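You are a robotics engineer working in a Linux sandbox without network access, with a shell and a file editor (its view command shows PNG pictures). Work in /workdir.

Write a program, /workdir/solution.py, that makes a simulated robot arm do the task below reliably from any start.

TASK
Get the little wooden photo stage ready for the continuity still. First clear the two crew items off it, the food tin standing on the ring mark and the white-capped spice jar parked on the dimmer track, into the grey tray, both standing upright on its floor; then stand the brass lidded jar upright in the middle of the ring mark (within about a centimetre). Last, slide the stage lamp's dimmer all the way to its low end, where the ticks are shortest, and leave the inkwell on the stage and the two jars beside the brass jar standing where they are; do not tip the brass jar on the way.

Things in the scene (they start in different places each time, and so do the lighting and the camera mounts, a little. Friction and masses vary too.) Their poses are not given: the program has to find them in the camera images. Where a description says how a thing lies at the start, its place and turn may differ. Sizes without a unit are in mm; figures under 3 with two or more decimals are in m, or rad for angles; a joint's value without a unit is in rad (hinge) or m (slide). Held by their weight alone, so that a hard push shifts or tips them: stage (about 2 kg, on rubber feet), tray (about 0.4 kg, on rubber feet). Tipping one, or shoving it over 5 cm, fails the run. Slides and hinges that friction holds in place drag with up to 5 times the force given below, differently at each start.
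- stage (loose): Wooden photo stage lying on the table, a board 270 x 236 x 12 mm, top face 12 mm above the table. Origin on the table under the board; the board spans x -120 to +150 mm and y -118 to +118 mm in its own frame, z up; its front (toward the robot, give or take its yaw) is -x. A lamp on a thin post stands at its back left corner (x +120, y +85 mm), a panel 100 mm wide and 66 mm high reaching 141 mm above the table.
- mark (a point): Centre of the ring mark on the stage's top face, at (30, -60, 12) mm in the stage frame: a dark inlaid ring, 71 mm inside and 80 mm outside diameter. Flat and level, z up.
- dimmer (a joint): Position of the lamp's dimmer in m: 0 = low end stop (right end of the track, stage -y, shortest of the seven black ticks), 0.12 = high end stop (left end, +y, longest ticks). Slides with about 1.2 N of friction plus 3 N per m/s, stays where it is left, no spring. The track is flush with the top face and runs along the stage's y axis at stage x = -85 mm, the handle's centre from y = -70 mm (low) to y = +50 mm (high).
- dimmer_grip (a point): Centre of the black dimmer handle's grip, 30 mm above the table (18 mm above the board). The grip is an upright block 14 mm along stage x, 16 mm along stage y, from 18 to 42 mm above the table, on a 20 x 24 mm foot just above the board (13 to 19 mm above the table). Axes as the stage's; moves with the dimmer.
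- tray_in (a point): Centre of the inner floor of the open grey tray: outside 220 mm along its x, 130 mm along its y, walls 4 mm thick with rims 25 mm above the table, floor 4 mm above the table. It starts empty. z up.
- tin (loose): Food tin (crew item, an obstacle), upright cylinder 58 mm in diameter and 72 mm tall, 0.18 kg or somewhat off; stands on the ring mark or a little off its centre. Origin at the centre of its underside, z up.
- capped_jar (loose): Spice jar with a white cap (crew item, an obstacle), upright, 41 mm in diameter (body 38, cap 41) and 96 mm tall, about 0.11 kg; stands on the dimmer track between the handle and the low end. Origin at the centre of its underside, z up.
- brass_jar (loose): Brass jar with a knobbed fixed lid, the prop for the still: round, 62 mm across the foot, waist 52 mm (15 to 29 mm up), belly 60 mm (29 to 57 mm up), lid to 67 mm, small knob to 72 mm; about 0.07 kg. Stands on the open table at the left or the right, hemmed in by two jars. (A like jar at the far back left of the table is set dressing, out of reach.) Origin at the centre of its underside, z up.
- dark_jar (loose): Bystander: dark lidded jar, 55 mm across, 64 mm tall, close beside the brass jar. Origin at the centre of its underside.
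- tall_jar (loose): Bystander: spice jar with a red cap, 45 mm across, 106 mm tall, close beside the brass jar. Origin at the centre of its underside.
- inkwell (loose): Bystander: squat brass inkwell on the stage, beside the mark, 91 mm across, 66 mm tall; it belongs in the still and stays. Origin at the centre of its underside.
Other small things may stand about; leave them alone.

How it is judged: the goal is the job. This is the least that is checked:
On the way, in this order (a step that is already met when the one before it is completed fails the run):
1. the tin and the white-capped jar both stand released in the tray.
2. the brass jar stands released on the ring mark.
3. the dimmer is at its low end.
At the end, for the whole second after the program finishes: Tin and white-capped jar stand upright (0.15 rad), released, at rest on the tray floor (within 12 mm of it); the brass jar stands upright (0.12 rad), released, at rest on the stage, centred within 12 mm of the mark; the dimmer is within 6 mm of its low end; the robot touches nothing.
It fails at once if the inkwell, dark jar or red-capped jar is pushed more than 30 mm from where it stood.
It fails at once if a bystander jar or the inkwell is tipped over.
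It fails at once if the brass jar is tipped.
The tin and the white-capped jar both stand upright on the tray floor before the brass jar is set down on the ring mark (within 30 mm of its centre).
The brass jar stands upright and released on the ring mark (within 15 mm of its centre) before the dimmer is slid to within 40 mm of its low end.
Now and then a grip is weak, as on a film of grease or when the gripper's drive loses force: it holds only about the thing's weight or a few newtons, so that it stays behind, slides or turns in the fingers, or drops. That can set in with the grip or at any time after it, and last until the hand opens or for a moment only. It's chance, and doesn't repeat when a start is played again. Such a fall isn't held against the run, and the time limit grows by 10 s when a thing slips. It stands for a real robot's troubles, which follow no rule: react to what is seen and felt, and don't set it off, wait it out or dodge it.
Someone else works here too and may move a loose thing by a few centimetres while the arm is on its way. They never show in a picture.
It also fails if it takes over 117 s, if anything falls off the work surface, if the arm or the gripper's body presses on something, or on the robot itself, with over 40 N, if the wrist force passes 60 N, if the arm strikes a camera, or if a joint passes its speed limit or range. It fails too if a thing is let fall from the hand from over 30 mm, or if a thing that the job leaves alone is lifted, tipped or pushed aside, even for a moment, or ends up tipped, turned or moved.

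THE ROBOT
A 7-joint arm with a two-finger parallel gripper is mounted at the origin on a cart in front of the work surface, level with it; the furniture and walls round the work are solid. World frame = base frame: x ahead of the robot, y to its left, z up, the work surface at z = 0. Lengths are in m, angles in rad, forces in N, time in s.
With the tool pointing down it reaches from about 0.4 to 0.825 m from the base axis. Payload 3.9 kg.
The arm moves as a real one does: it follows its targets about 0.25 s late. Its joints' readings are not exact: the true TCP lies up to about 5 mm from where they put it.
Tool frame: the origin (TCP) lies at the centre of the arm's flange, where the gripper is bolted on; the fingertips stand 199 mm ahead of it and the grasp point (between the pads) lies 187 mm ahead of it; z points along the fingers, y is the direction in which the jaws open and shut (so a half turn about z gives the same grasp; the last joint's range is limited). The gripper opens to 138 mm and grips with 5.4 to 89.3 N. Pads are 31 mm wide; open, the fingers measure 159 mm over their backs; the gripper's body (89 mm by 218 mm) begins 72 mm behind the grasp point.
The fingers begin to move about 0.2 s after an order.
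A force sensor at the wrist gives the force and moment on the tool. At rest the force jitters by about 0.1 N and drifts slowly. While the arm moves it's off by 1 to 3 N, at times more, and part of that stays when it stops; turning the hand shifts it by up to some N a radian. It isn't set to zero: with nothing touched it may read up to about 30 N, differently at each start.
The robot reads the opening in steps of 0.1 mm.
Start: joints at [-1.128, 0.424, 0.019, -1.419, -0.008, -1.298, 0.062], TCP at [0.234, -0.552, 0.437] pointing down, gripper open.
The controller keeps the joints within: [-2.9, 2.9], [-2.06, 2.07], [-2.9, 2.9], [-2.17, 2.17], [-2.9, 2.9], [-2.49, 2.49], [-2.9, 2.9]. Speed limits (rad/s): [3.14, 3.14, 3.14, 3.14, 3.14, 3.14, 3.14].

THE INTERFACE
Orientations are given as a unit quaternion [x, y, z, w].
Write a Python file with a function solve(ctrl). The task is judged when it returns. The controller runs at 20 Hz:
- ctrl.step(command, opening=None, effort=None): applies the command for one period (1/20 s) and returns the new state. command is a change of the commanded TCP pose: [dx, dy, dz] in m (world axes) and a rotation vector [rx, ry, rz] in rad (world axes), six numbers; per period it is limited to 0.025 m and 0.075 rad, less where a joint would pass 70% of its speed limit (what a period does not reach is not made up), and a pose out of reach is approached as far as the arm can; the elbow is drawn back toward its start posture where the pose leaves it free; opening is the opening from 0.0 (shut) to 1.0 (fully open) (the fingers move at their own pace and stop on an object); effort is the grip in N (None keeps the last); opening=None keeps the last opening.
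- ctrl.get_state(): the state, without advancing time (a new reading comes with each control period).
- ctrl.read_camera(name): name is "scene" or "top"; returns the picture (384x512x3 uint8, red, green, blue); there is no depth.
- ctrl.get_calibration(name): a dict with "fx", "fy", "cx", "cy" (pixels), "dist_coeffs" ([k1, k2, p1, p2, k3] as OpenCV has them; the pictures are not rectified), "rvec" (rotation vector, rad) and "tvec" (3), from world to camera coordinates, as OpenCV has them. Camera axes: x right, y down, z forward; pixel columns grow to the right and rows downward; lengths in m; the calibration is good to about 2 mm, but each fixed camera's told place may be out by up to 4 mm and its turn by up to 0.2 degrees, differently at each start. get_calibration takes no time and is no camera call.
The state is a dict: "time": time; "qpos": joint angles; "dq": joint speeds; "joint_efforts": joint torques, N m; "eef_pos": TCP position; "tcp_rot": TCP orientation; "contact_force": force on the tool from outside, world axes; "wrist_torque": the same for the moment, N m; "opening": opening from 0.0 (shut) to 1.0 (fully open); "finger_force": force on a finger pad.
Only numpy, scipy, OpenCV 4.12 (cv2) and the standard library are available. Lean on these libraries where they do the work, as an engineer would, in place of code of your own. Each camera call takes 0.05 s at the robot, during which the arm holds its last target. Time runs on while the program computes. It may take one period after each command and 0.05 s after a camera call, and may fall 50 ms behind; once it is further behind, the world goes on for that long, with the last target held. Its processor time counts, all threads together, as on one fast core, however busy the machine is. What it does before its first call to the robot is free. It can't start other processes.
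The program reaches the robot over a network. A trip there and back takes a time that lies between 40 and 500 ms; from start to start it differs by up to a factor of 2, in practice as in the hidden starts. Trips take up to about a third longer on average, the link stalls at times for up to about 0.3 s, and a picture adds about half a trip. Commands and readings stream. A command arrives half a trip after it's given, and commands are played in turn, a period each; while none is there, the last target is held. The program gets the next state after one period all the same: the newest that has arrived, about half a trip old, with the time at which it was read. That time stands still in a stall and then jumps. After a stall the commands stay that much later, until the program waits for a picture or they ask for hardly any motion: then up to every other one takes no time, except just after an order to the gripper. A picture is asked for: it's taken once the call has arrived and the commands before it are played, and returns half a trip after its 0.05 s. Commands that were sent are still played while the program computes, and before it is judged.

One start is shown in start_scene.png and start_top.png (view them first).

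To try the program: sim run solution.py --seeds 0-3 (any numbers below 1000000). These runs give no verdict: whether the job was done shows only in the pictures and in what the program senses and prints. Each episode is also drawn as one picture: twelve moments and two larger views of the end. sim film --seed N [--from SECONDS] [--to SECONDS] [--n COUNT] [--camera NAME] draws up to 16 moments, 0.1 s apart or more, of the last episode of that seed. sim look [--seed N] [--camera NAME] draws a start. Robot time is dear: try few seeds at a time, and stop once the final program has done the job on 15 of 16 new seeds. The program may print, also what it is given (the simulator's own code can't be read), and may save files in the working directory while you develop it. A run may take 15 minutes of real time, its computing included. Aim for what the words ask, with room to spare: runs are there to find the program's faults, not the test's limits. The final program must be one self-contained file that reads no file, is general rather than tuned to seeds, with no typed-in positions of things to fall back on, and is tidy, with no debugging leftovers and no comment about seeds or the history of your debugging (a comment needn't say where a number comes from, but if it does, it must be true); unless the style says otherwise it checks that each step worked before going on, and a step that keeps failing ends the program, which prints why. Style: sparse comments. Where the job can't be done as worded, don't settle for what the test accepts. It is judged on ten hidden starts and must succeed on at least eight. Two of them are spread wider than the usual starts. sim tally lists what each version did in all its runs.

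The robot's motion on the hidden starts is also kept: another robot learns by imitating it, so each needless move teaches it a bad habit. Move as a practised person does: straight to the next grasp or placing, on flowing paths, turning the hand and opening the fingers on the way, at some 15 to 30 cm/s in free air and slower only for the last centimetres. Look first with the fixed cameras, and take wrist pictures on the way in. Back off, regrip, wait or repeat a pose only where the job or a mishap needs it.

View /workdir/start_scene.png

View /workdir/start_top.png

```bash
cd /workdir; ls -la; sim --help; sim run --help; sim look --help; sim film --help; nproc; python3 -c "import cv2,scipy,numpy;print(cv2.__version__,scipy.__version__,numpy.__version__)"; pip list 2>/dev/null
```

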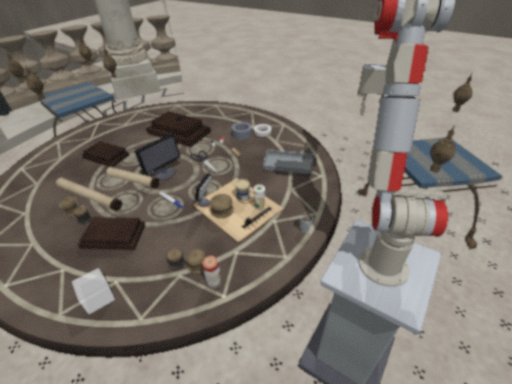

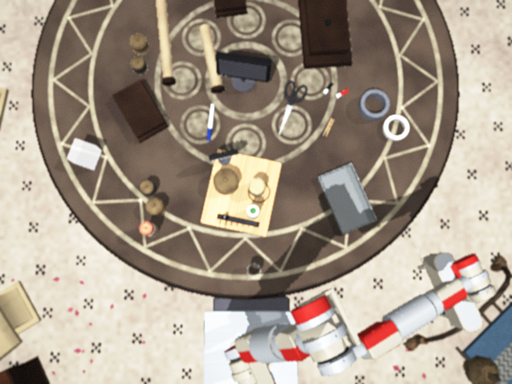

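```text
total 636
drwxr-xr-x  3 agent agent   4096 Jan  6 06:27 .
drwxr-xr-x 23 root  root    4096 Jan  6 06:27 ..
drwxr-xr-x  2 agent agent   4096 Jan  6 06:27 pics
-rw-r--r--  1 agent agent 299139 Jan  1  1970 start_scene.png
-rw-r--r--  1 agent agent 335336 Jan  1  1970 start_top.png
usage: sim [-h] {run,look,film,tally} ...

positional arguments:
  {run,look,film,tally}

options:
  -h, --help            show this help message and exit
usage: sim run [-h] [--seeds SEEDS] [--film] program

positional arguments:
  program

options:
  -h, --help     show this help message and exit
  --seeds SEEDS
  --film
usage: sim look [-h] [--seed SEED] [--camera CAMERA]

options:
  -h, --help       show this help message and exit
  --seed SEED
  --camera CAMERA
usage: sim film [-h] [--seed SEED] [--from START] [--to STOP] [--n N]
                [--camera CAMERA]

options:
  -h, --help       show this help message and exit
  --seed SEED
  --from START
  --to STOP
  --n N
  --camera CAMERA
4
4.12.0 1.16.1 2.3.5
```

```bash
cd /workdir; mkdir -p data; cat > grab.py <<'E'
import numpy as np, cv2, json, time, os, pickle
def solve(ctrl):
    s=ctrl.get_state(); print(s)
    d={'state':s}
    for n in ('scene','top'):
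        d[n+'_cal']=ctrl.get_calibration(n); print(d[n+'_cal'])
        d[n]=[ctrl.read_camera(n) for _ in range(3)]
        print(ctrl.get_state()['time'])
    k=len([f for f in os.listdir('/workdir/data') if f.endswith('.pkl')])
    pickle.dump(d,open('/workdir/data/g%d_%d.pkl'%(k,os.getpid()),'wb'))
    print(k,[a for a in dir(ctrl) if not a.startswith('_')])
E
time sim run grab.py --seeds 0-1; ls data pics; sim look --seed 2; sim tally
```

```text
seed 0: ran (3.3 s)
  peaks (forces smoothed over 0.04 s; joint_speed as a share of its limit): {'wrist_N': 0.18, 'joint_speed': 0.0}
  printed:
    {'time': 0.0, 'qpos': array([-1.1284143 ,  0.42435728,  0.0260094 , -1.42803455, -0.00334343,
           -1.29478519,  0.06553361]), 'dq': array([-0.00279744, -0.00142092, -0.0020279 ,  0.0017813 ,  0.00015715,
            0.0082379 , -0.00018611]), 'joint_efforts': array([ -0.75029824, -42.216777  ,  -1.57152632,  12.17041257,
            -0.89687394,  -0.11808065,   0.06113499]), 'eef_pos': array([ 0.23687429, -0.54972435,  0.4334284 ]), 'tcp_rot': array([ 8.33897622e-01, -5.51899706e-01, -5.06061479e-04, -4.60591622e-03]), 'contact_force': array([  7.15203386,  13.69398292, -22.93408908]), 'wrist_torque': array([ 0.43217512, -0.02464658,  0.11765647]), 'finger_force': 0.0, 'opening': 1.0000436109899693}
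    {'fx': 307.83255286026946, 'fy': 307.83255286026946, 'cx': 254.0479722272376, 'cy': 193.0862661802679, 'dist_coeffs': array([-0.0109,  0.    ,  0.    ,  0.    ,  0.    ]), 'rvec': array([ 0.72563008, -2.54476811,  1.16314796]), 'tvec': array([0.40619353, 0.22174486, 0.99795442])}
    0.875
    {'fx': 517.3481995609455, 'fy': 517.3481995609455, 'cx': 256.5056914881238, 'cy': 200.8618278488832, 'dist_coeffs': array([0.00173444, 0.        , 0.        , 0.        , 0.        ]), 'rvec': array([ 2.15587975, -2.1468791 ,  0.14877011]), 'tvec': array([-0.00471961,  0.53394225,  1.73166459])}
    1.8917
    1 ['Unreachable', 'get_calibration', 'get_state', 'read_camera', 'step']
seed 1: ran (3.27 s)
  peaks (forces smoothed over 0.04 s; joint_speed as a share of its limit): {'wrist_N': 0.18, 'joint_speed': 0.0}
  printed:
    {'time': 0.0, 'qpos': array([-1.12840695,  0.424364  ,  0.02599916, -1.42804186, -0.00334135,
           -1.29476577,  0.0655191 ]), 'dq': array([-0.00241138, -0.00044047,  0.00300896,  0.00406519,  0.00048855,
            0.00623396,  0.00057025]), 'joint_efforts': array([ -0.74282928, -42.16120087,  -1.54480885,  12.23656975,
            -0.84736742,  -0.09673551,   0.06026482]), 'eef_pos': array([ 0.23687496, -0.54972578,  0.4334218 ]), 'tcp_rot': array([ 8.33900913e-01, -5.51894753e-01, -5.04239570e-04, -4.60372169e-03]), 'contact_force': array([  2.02483202, -13.09211007,  -5.9148697 ]), 'wrist_torque': array([ 0.03358926, -0.01035383,  0.01350058]), 'finger_force': 0.0, 'opening': 1.0000436109899693}
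    {'fx': 307.83255286026946, 'fy': 307.83255286026946, 'cx': 254.0479722272376, 'cy': 193.0862661802679, 'dist_coeffs': array([-0.0109,  0.    ,  0.    ,  0.    ,  0.    ]), 'rvec': array([ 0.79377409, -2.52268623,  1.15652304]), 'tvec': array([0.44406649, 0.23619651, 0.99556643])}
    0.8667
    {'fx': 517.3481995609455, 'fy': 517.3481995609455, 'cx': 256.5056914881238, 'cy': 200.8618278488832, 'dist_coeffs': array([0.00173444, 0.        , 0.        , 0.        , 0.        ]), 'rvec': array([ 2.14187941, -2.18314829,  0.1322344 ]), 'tvec': array([-0.01160656,  0.50367749,  1.73812173])}
    1.875
    0 ['Unreachable', 'get_calibration', 'get_state', 'read_camera', 'step']
2 run
data:
g0_880.pkl
g1_879.pkl

pics:
picture: /workdir/pics/look_1.png
version 1, grab.py: 2 runs, on seeds 0-1; peak wrist force 0 N, highest fall 0 mm, largest shift of a thing to be left alone 0 mm
The program as it stands hasn't run.

real	0m12.445s
user	0m0.025s
sys	0m0.004s
```

View /workdir/pics/look_1.png

```bash
cd /workdir; rm data/*; cat > grab.py <<'E'
import numpy as np, pickle
def solve(ctrl):
    d={'state':ctrl.get_state()}
    for n in ('scene','top'):
        d[n+'_cal']=ctrl.get_calibration(n)
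        d[n]=[ctrl.read_camera(n) for _ in range(2)]
    key='%05d'%(abs(d['scene_cal']['tvec'][0]*1e7)%1e5)
    pickle.dump(d,open('/workdir/data/k%s.pkl'%key,'wb'))
    print('KEY',key,ctrl.get_state()['time'])
E
sim run grab.py --seeds 0-19 > grab.log; python3 - <<'E'
import re,os
t=open('/workdir/grab.log').read()
for s,k,tt in re.findall(r'seed (\d+):.*?KEY (\d+) (\S+)',t,re.S):
    os.rename(f'/workdir/data/k{k}.pkl',f'/workdir/data/s{s}.pkl'); print(s,tt,end='; ')
E
tail -5 grab.log; ls pics
```

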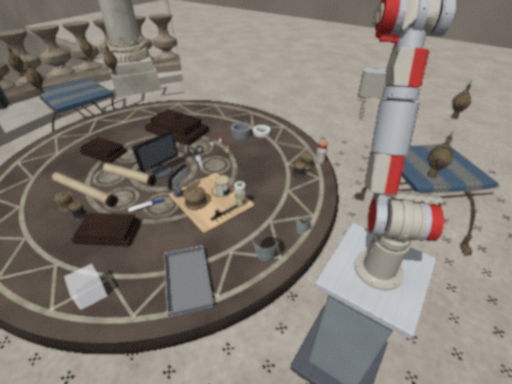

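```text
0 1.2333; 1 1.1833; 2 1.3167; 3 1.275; 4 1.6667; 5 1.725; 6 1.7167; 7 1.725; 8 1.0833; 9 1.4333; 10 1.3667; 11 1.025; 12 0.9833; 13 1.7167; 14 1.5917; 15 1.3083; 16 1.1583; 17 1.55; 18 1.7667; 19 1.25; seed 19: ran (2.66 s)
  peaks (forces smoothed over 0.04 s; joint_speed as a share of its limit): {'wrist_N': 0.18, 'joint_speed': 0.0}
  printed:
    KEY 56742 1.25
20 run
look_1.png
```

```bash
cd /workdir; cat > util.py <<'E'
import numpy as np, cv2, pickle
def load(s): return pickle.load(open(f'/workdir/data/s{s}.pkl','rb'))
def proj(cal,P):
    K=np.array([[cal['fx'],0,cal['cx']],[0,cal['fy'],cal['cy']],[0,0,1]])
    return cv2.projectPoints(np.asarray(P,float).reshape(-1,3),cal['rvec'],cal['tvec'],K,cal['dist_coeffs'])[0].reshape(-1,2)
def ortho(img,cal,x0=0.25,x1=0.95,y0=-0.65,y1=0.65,r=0.002,z=0):
    X,Y=np.meshgrid(np.arange(x1,x0,-r),np.arange(y1,y0,-r),indexing='ij')
    uv=proj(cal,np.stack([X,Y,X*0+z],-1)).reshape(*X.shape,2).astype('f4')
    return cv2.remap(img,uv[...,0],uv[...,1],cv2.INTER_CUBIC)
def save(n,im): cv2.imwrite('/workdir/pics/'+n,im[...,::-1])
def grid(ims,c):
    while len(ims)%c: ims.append(ims[0]*0)
    return np.vstack([np.hstack(ims[i:i+c]) for i in range(0,len(ims),c)])
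E
python3 - <<'E'
from util import *
for part in (0,1):
    ims=[]
    for s in range(part*10,part*10+10):
        d=load(s); im=ortho(d['top'][0],d['top_cal']); cv2.putText(im,str(s),(5,20),0,.7,(0,0,255),2); ims.append(im)
        for n in('scene','top'):
            c=d[n+'_cal'];R=cv2.Rodrigues(c['rvec'])[0]; print(np.round(-R.T@c['tvec'],3),np.round((d[n][0].astype(float)-d[n][1]).std(),2),end=' ')
        print()
    save(f'o{part}.png',grid(ims,2))
E
```

View /workdir/pics/o0.png

View /workdir/pics/o1.png

```text
[0.001 0.728 0.825] 2.14 [ 0.293 -0.     1.788] 1.99 
[0.016 0.745 0.83 ] 2.21 [ 0.295 -0.012  1.785] 2.0 
[-0.003  0.726  0.836] 2.27 [ 0.28  -0.018  1.812] 1.99 
[0.006 0.737 0.84 ] 2.34 [ 0.295 -0.019  1.807] 2.01 
[0.012 0.748 0.85 ] 2.22 [ 0.297 -0.013  1.783] 2.11 
[0.007 0.754 0.827] 2.33 [ 0.271 -0.013  1.812] 2.09 
[0.018 0.754 0.851] 2.14 [ 0.28  -0.032  1.812] 2.12 
[-0.013  0.733  0.823] 2.24 [ 0.297 -0.002  1.782] 2.12 
[-0.015  0.746  0.847] 2.13 [ 0.27  -0.005  1.802] 2.07 
[-0.002  0.759  0.827] 2.26 [ 0.267 -0.019  1.808] 2.06 
[-0.012  0.747  0.824] 2.08 [ 0.284 -0.015  1.815] 1.97 
[-0.012  0.751  0.848] 2.42 [ 0.273 -0.014  1.782] 2.0 
[0.017 0.741 0.843] 2.49 [ 0.277 -0.021  1.815] 1.99 
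[0.006 0.744 0.828] 2.38 [ 0.295 -0.027  1.79 ] 1.97 
[0.007 0.741 0.825] 2.16 [ 0.271 -0.019  1.782] 1.98 
[-0.017  0.74   0.824] 2.37 [ 0.273 -0.028  1.781] 2.07 
[-0.003  0.721  0.845] 2.36 [ 0.27  -0.018  1.813] 2.07 
[0.008 0.732 0.83 ] 2.16 [ 0.293 -0.005  1.78 ] 2.05 
[0.007 0.739 0.847] 2.13 [ 0.265 -0.024  1.809] 1.96 
[0.006 0.721 0.843] 2.43 [ 0.275 -0.023  1.812] 1.94
```

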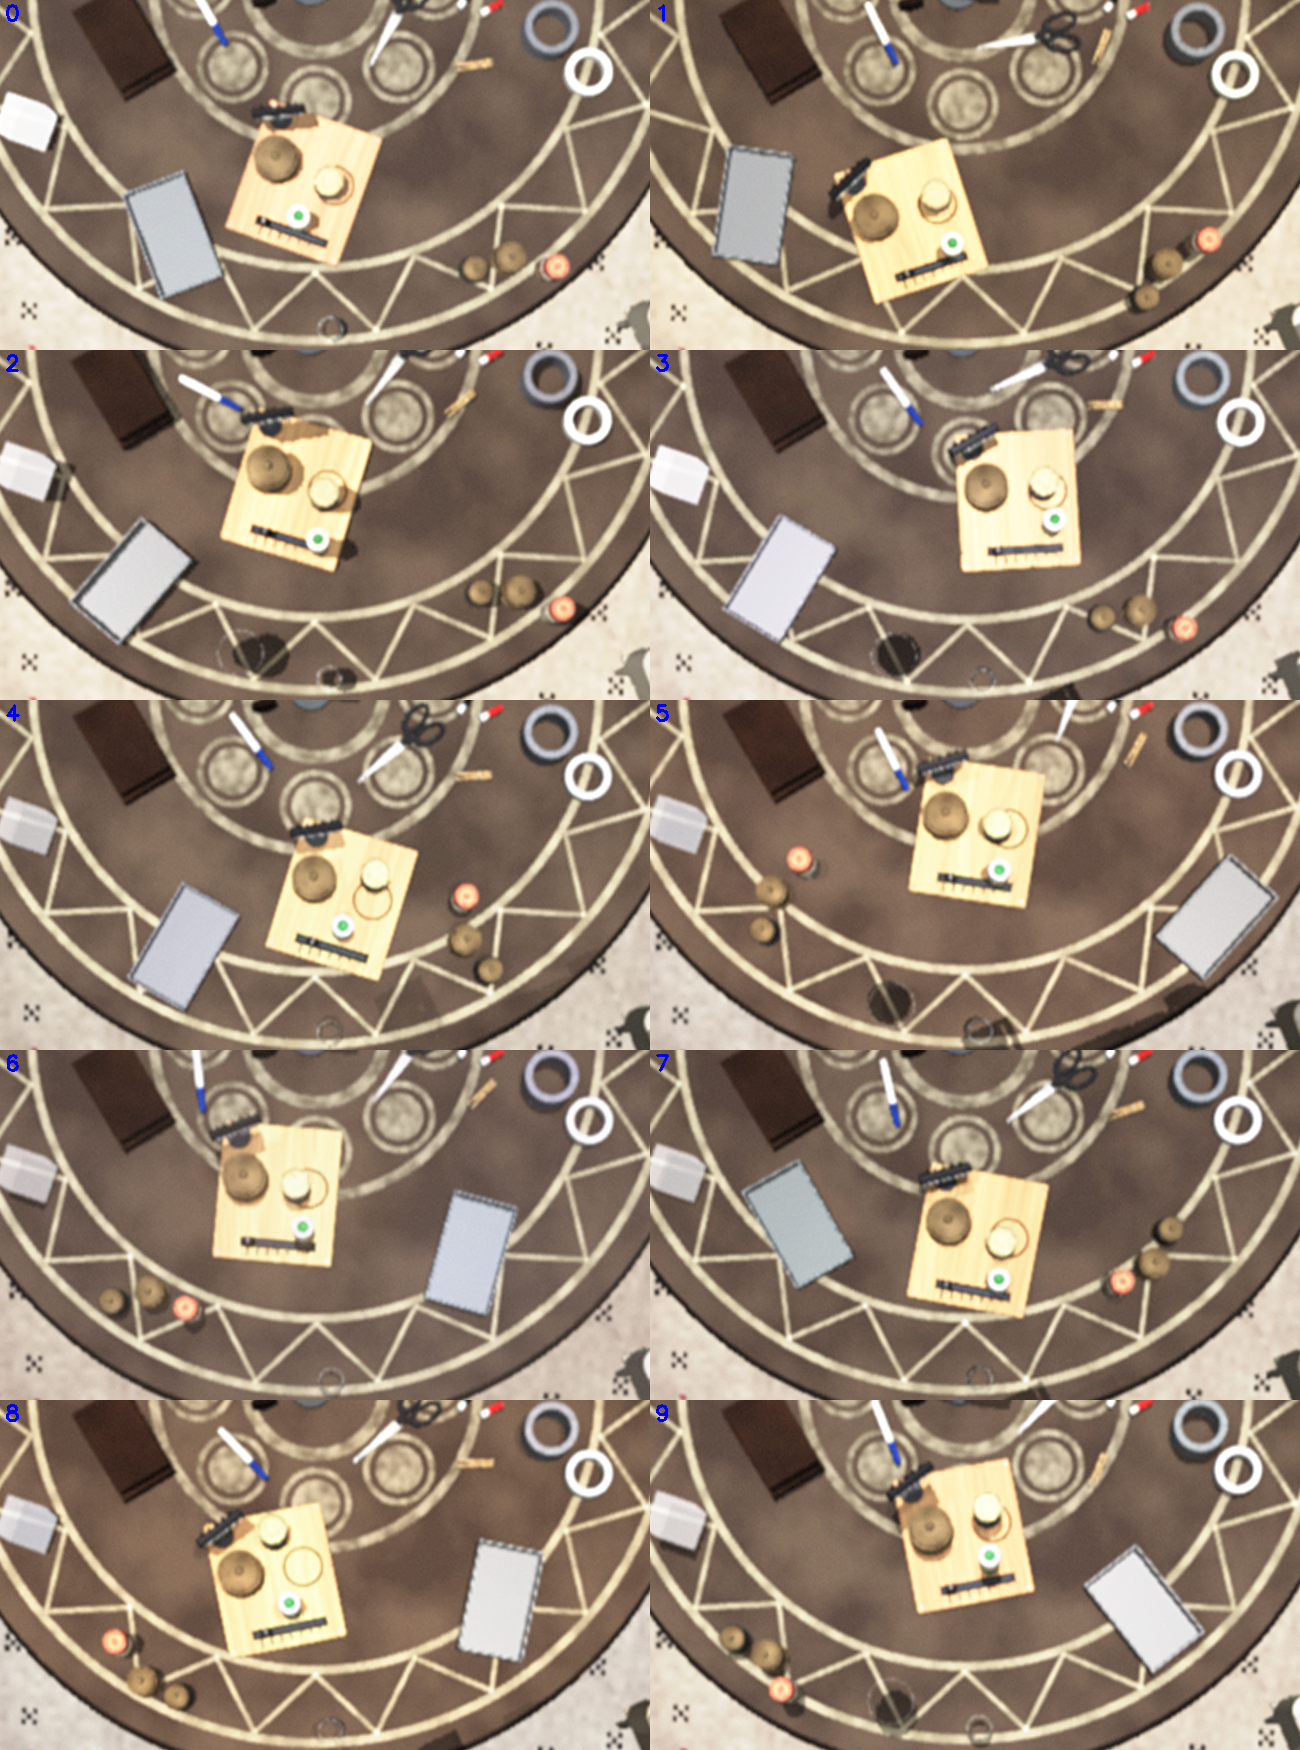

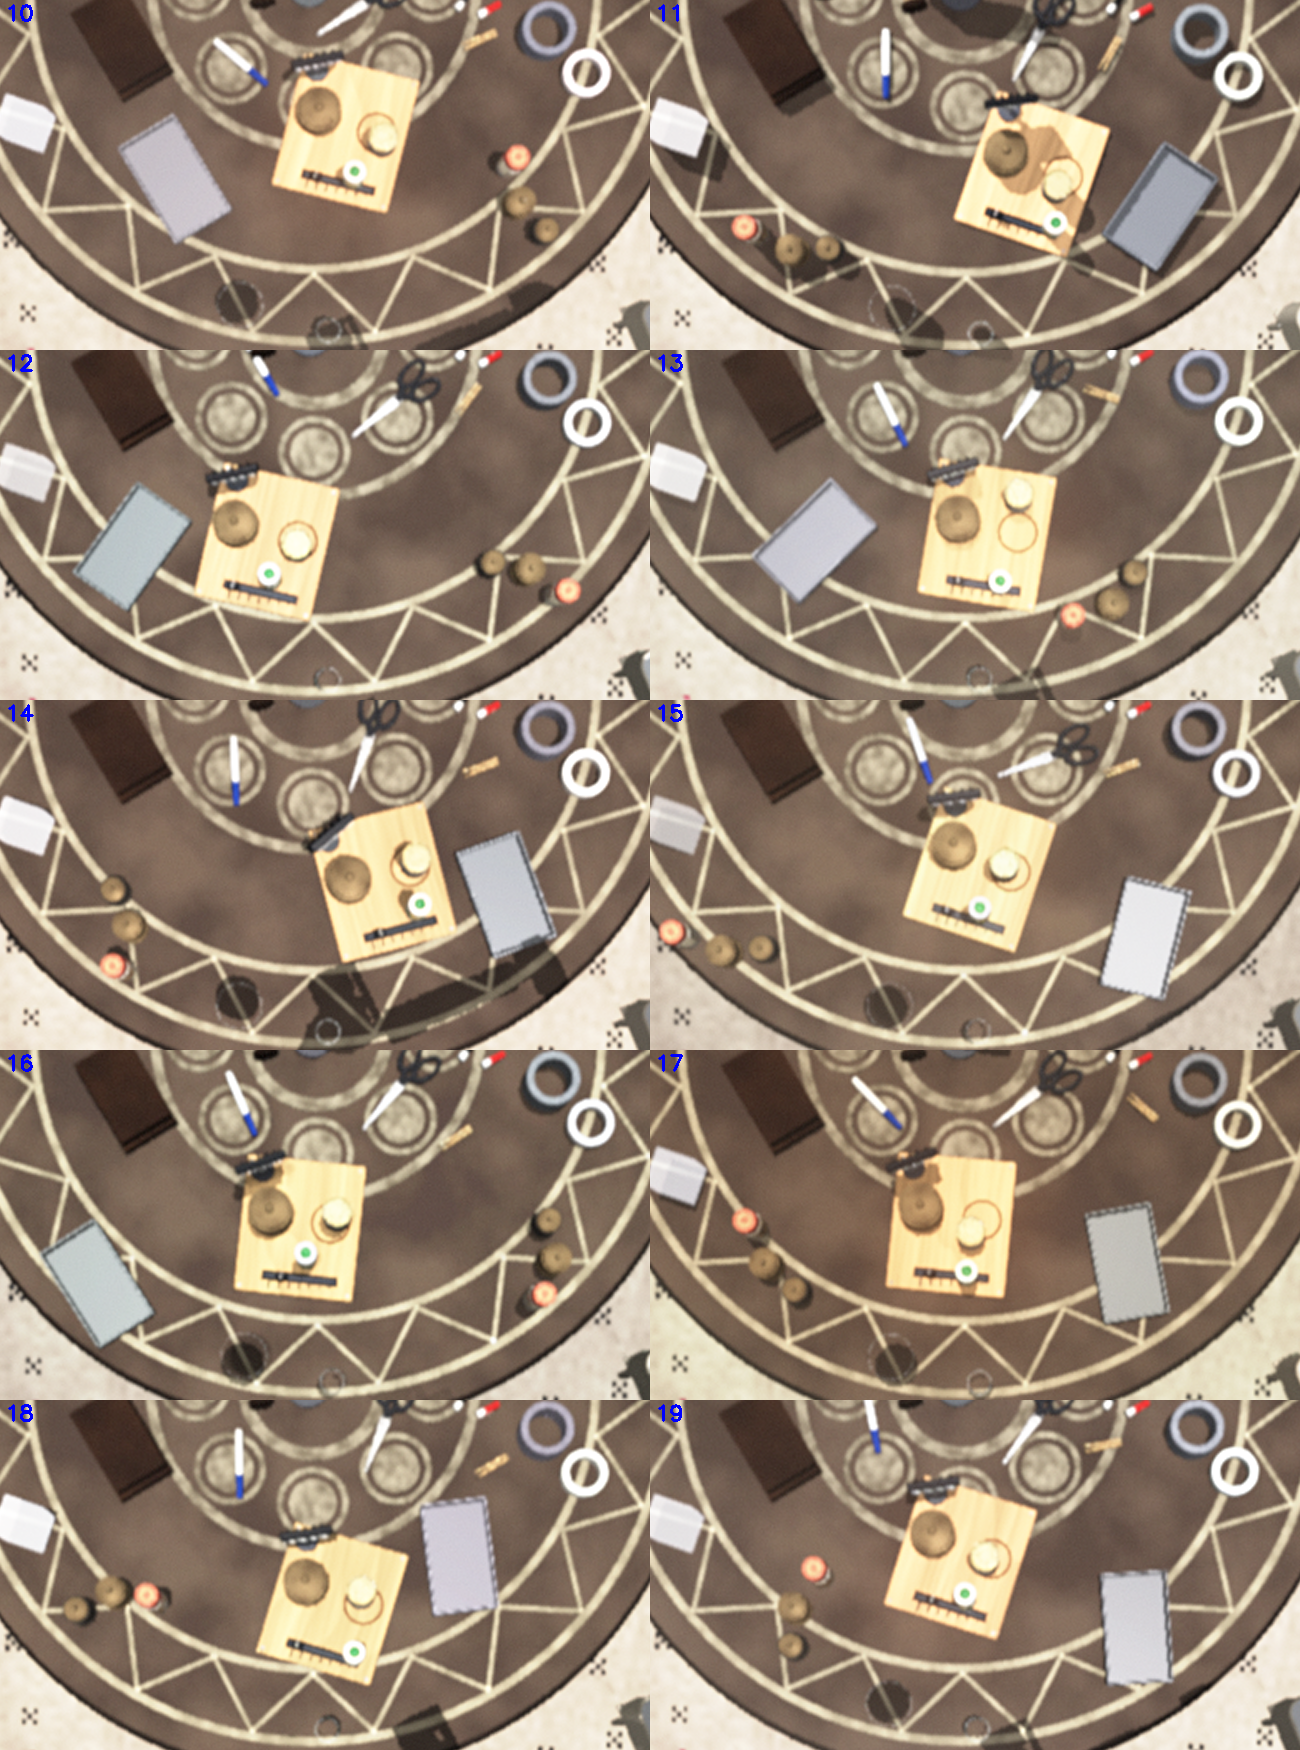

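```bash
cd /workdir; python3 - <<'E'
from util import *
ctr={0:(.57,.04),8:(.59,.1),11:(.6,-.11),17:(.6,.05),4:(.55,-.03),9:(.68,.03)}
ims=[]
for s,(x,y) in ctr.items():
    d=load(s)
    for n,h in(('top',52),('scene',52)):
        u,v=proj(d[n+'_cal'],[x,y,.04])[0].astype(int)
        ims.append(cv2.resize(d[n][0][v-h:v+h,u-h:u+h],(468,468),interpolation=cv2.INTER_CUBIC))
save('z.png',grid(ims,4))
ctr={0:(.43,-.38),8:(.40,.37),11:(.46,.38),17:(.52,.42),4:(.48,-.29),9:(.44,.42)}
ims=[]
for s,(x,y) in ctr.items():
    d=load(s)
    for n,h in(('top',40),('scene',40)):
        u,v=proj(d[n+'_cal'],[x,y,.04])[0].astype(int)
        ims.append(cv2.resize(d[n][0][v-h:v+h,u-h:u+h],(468,468),interpolation=cv2.INTER_CUBIC))
save('z2.png',grid(ims,4))
E
```

View /workdir/pics/z.png

View /workdir/pics/z2.png

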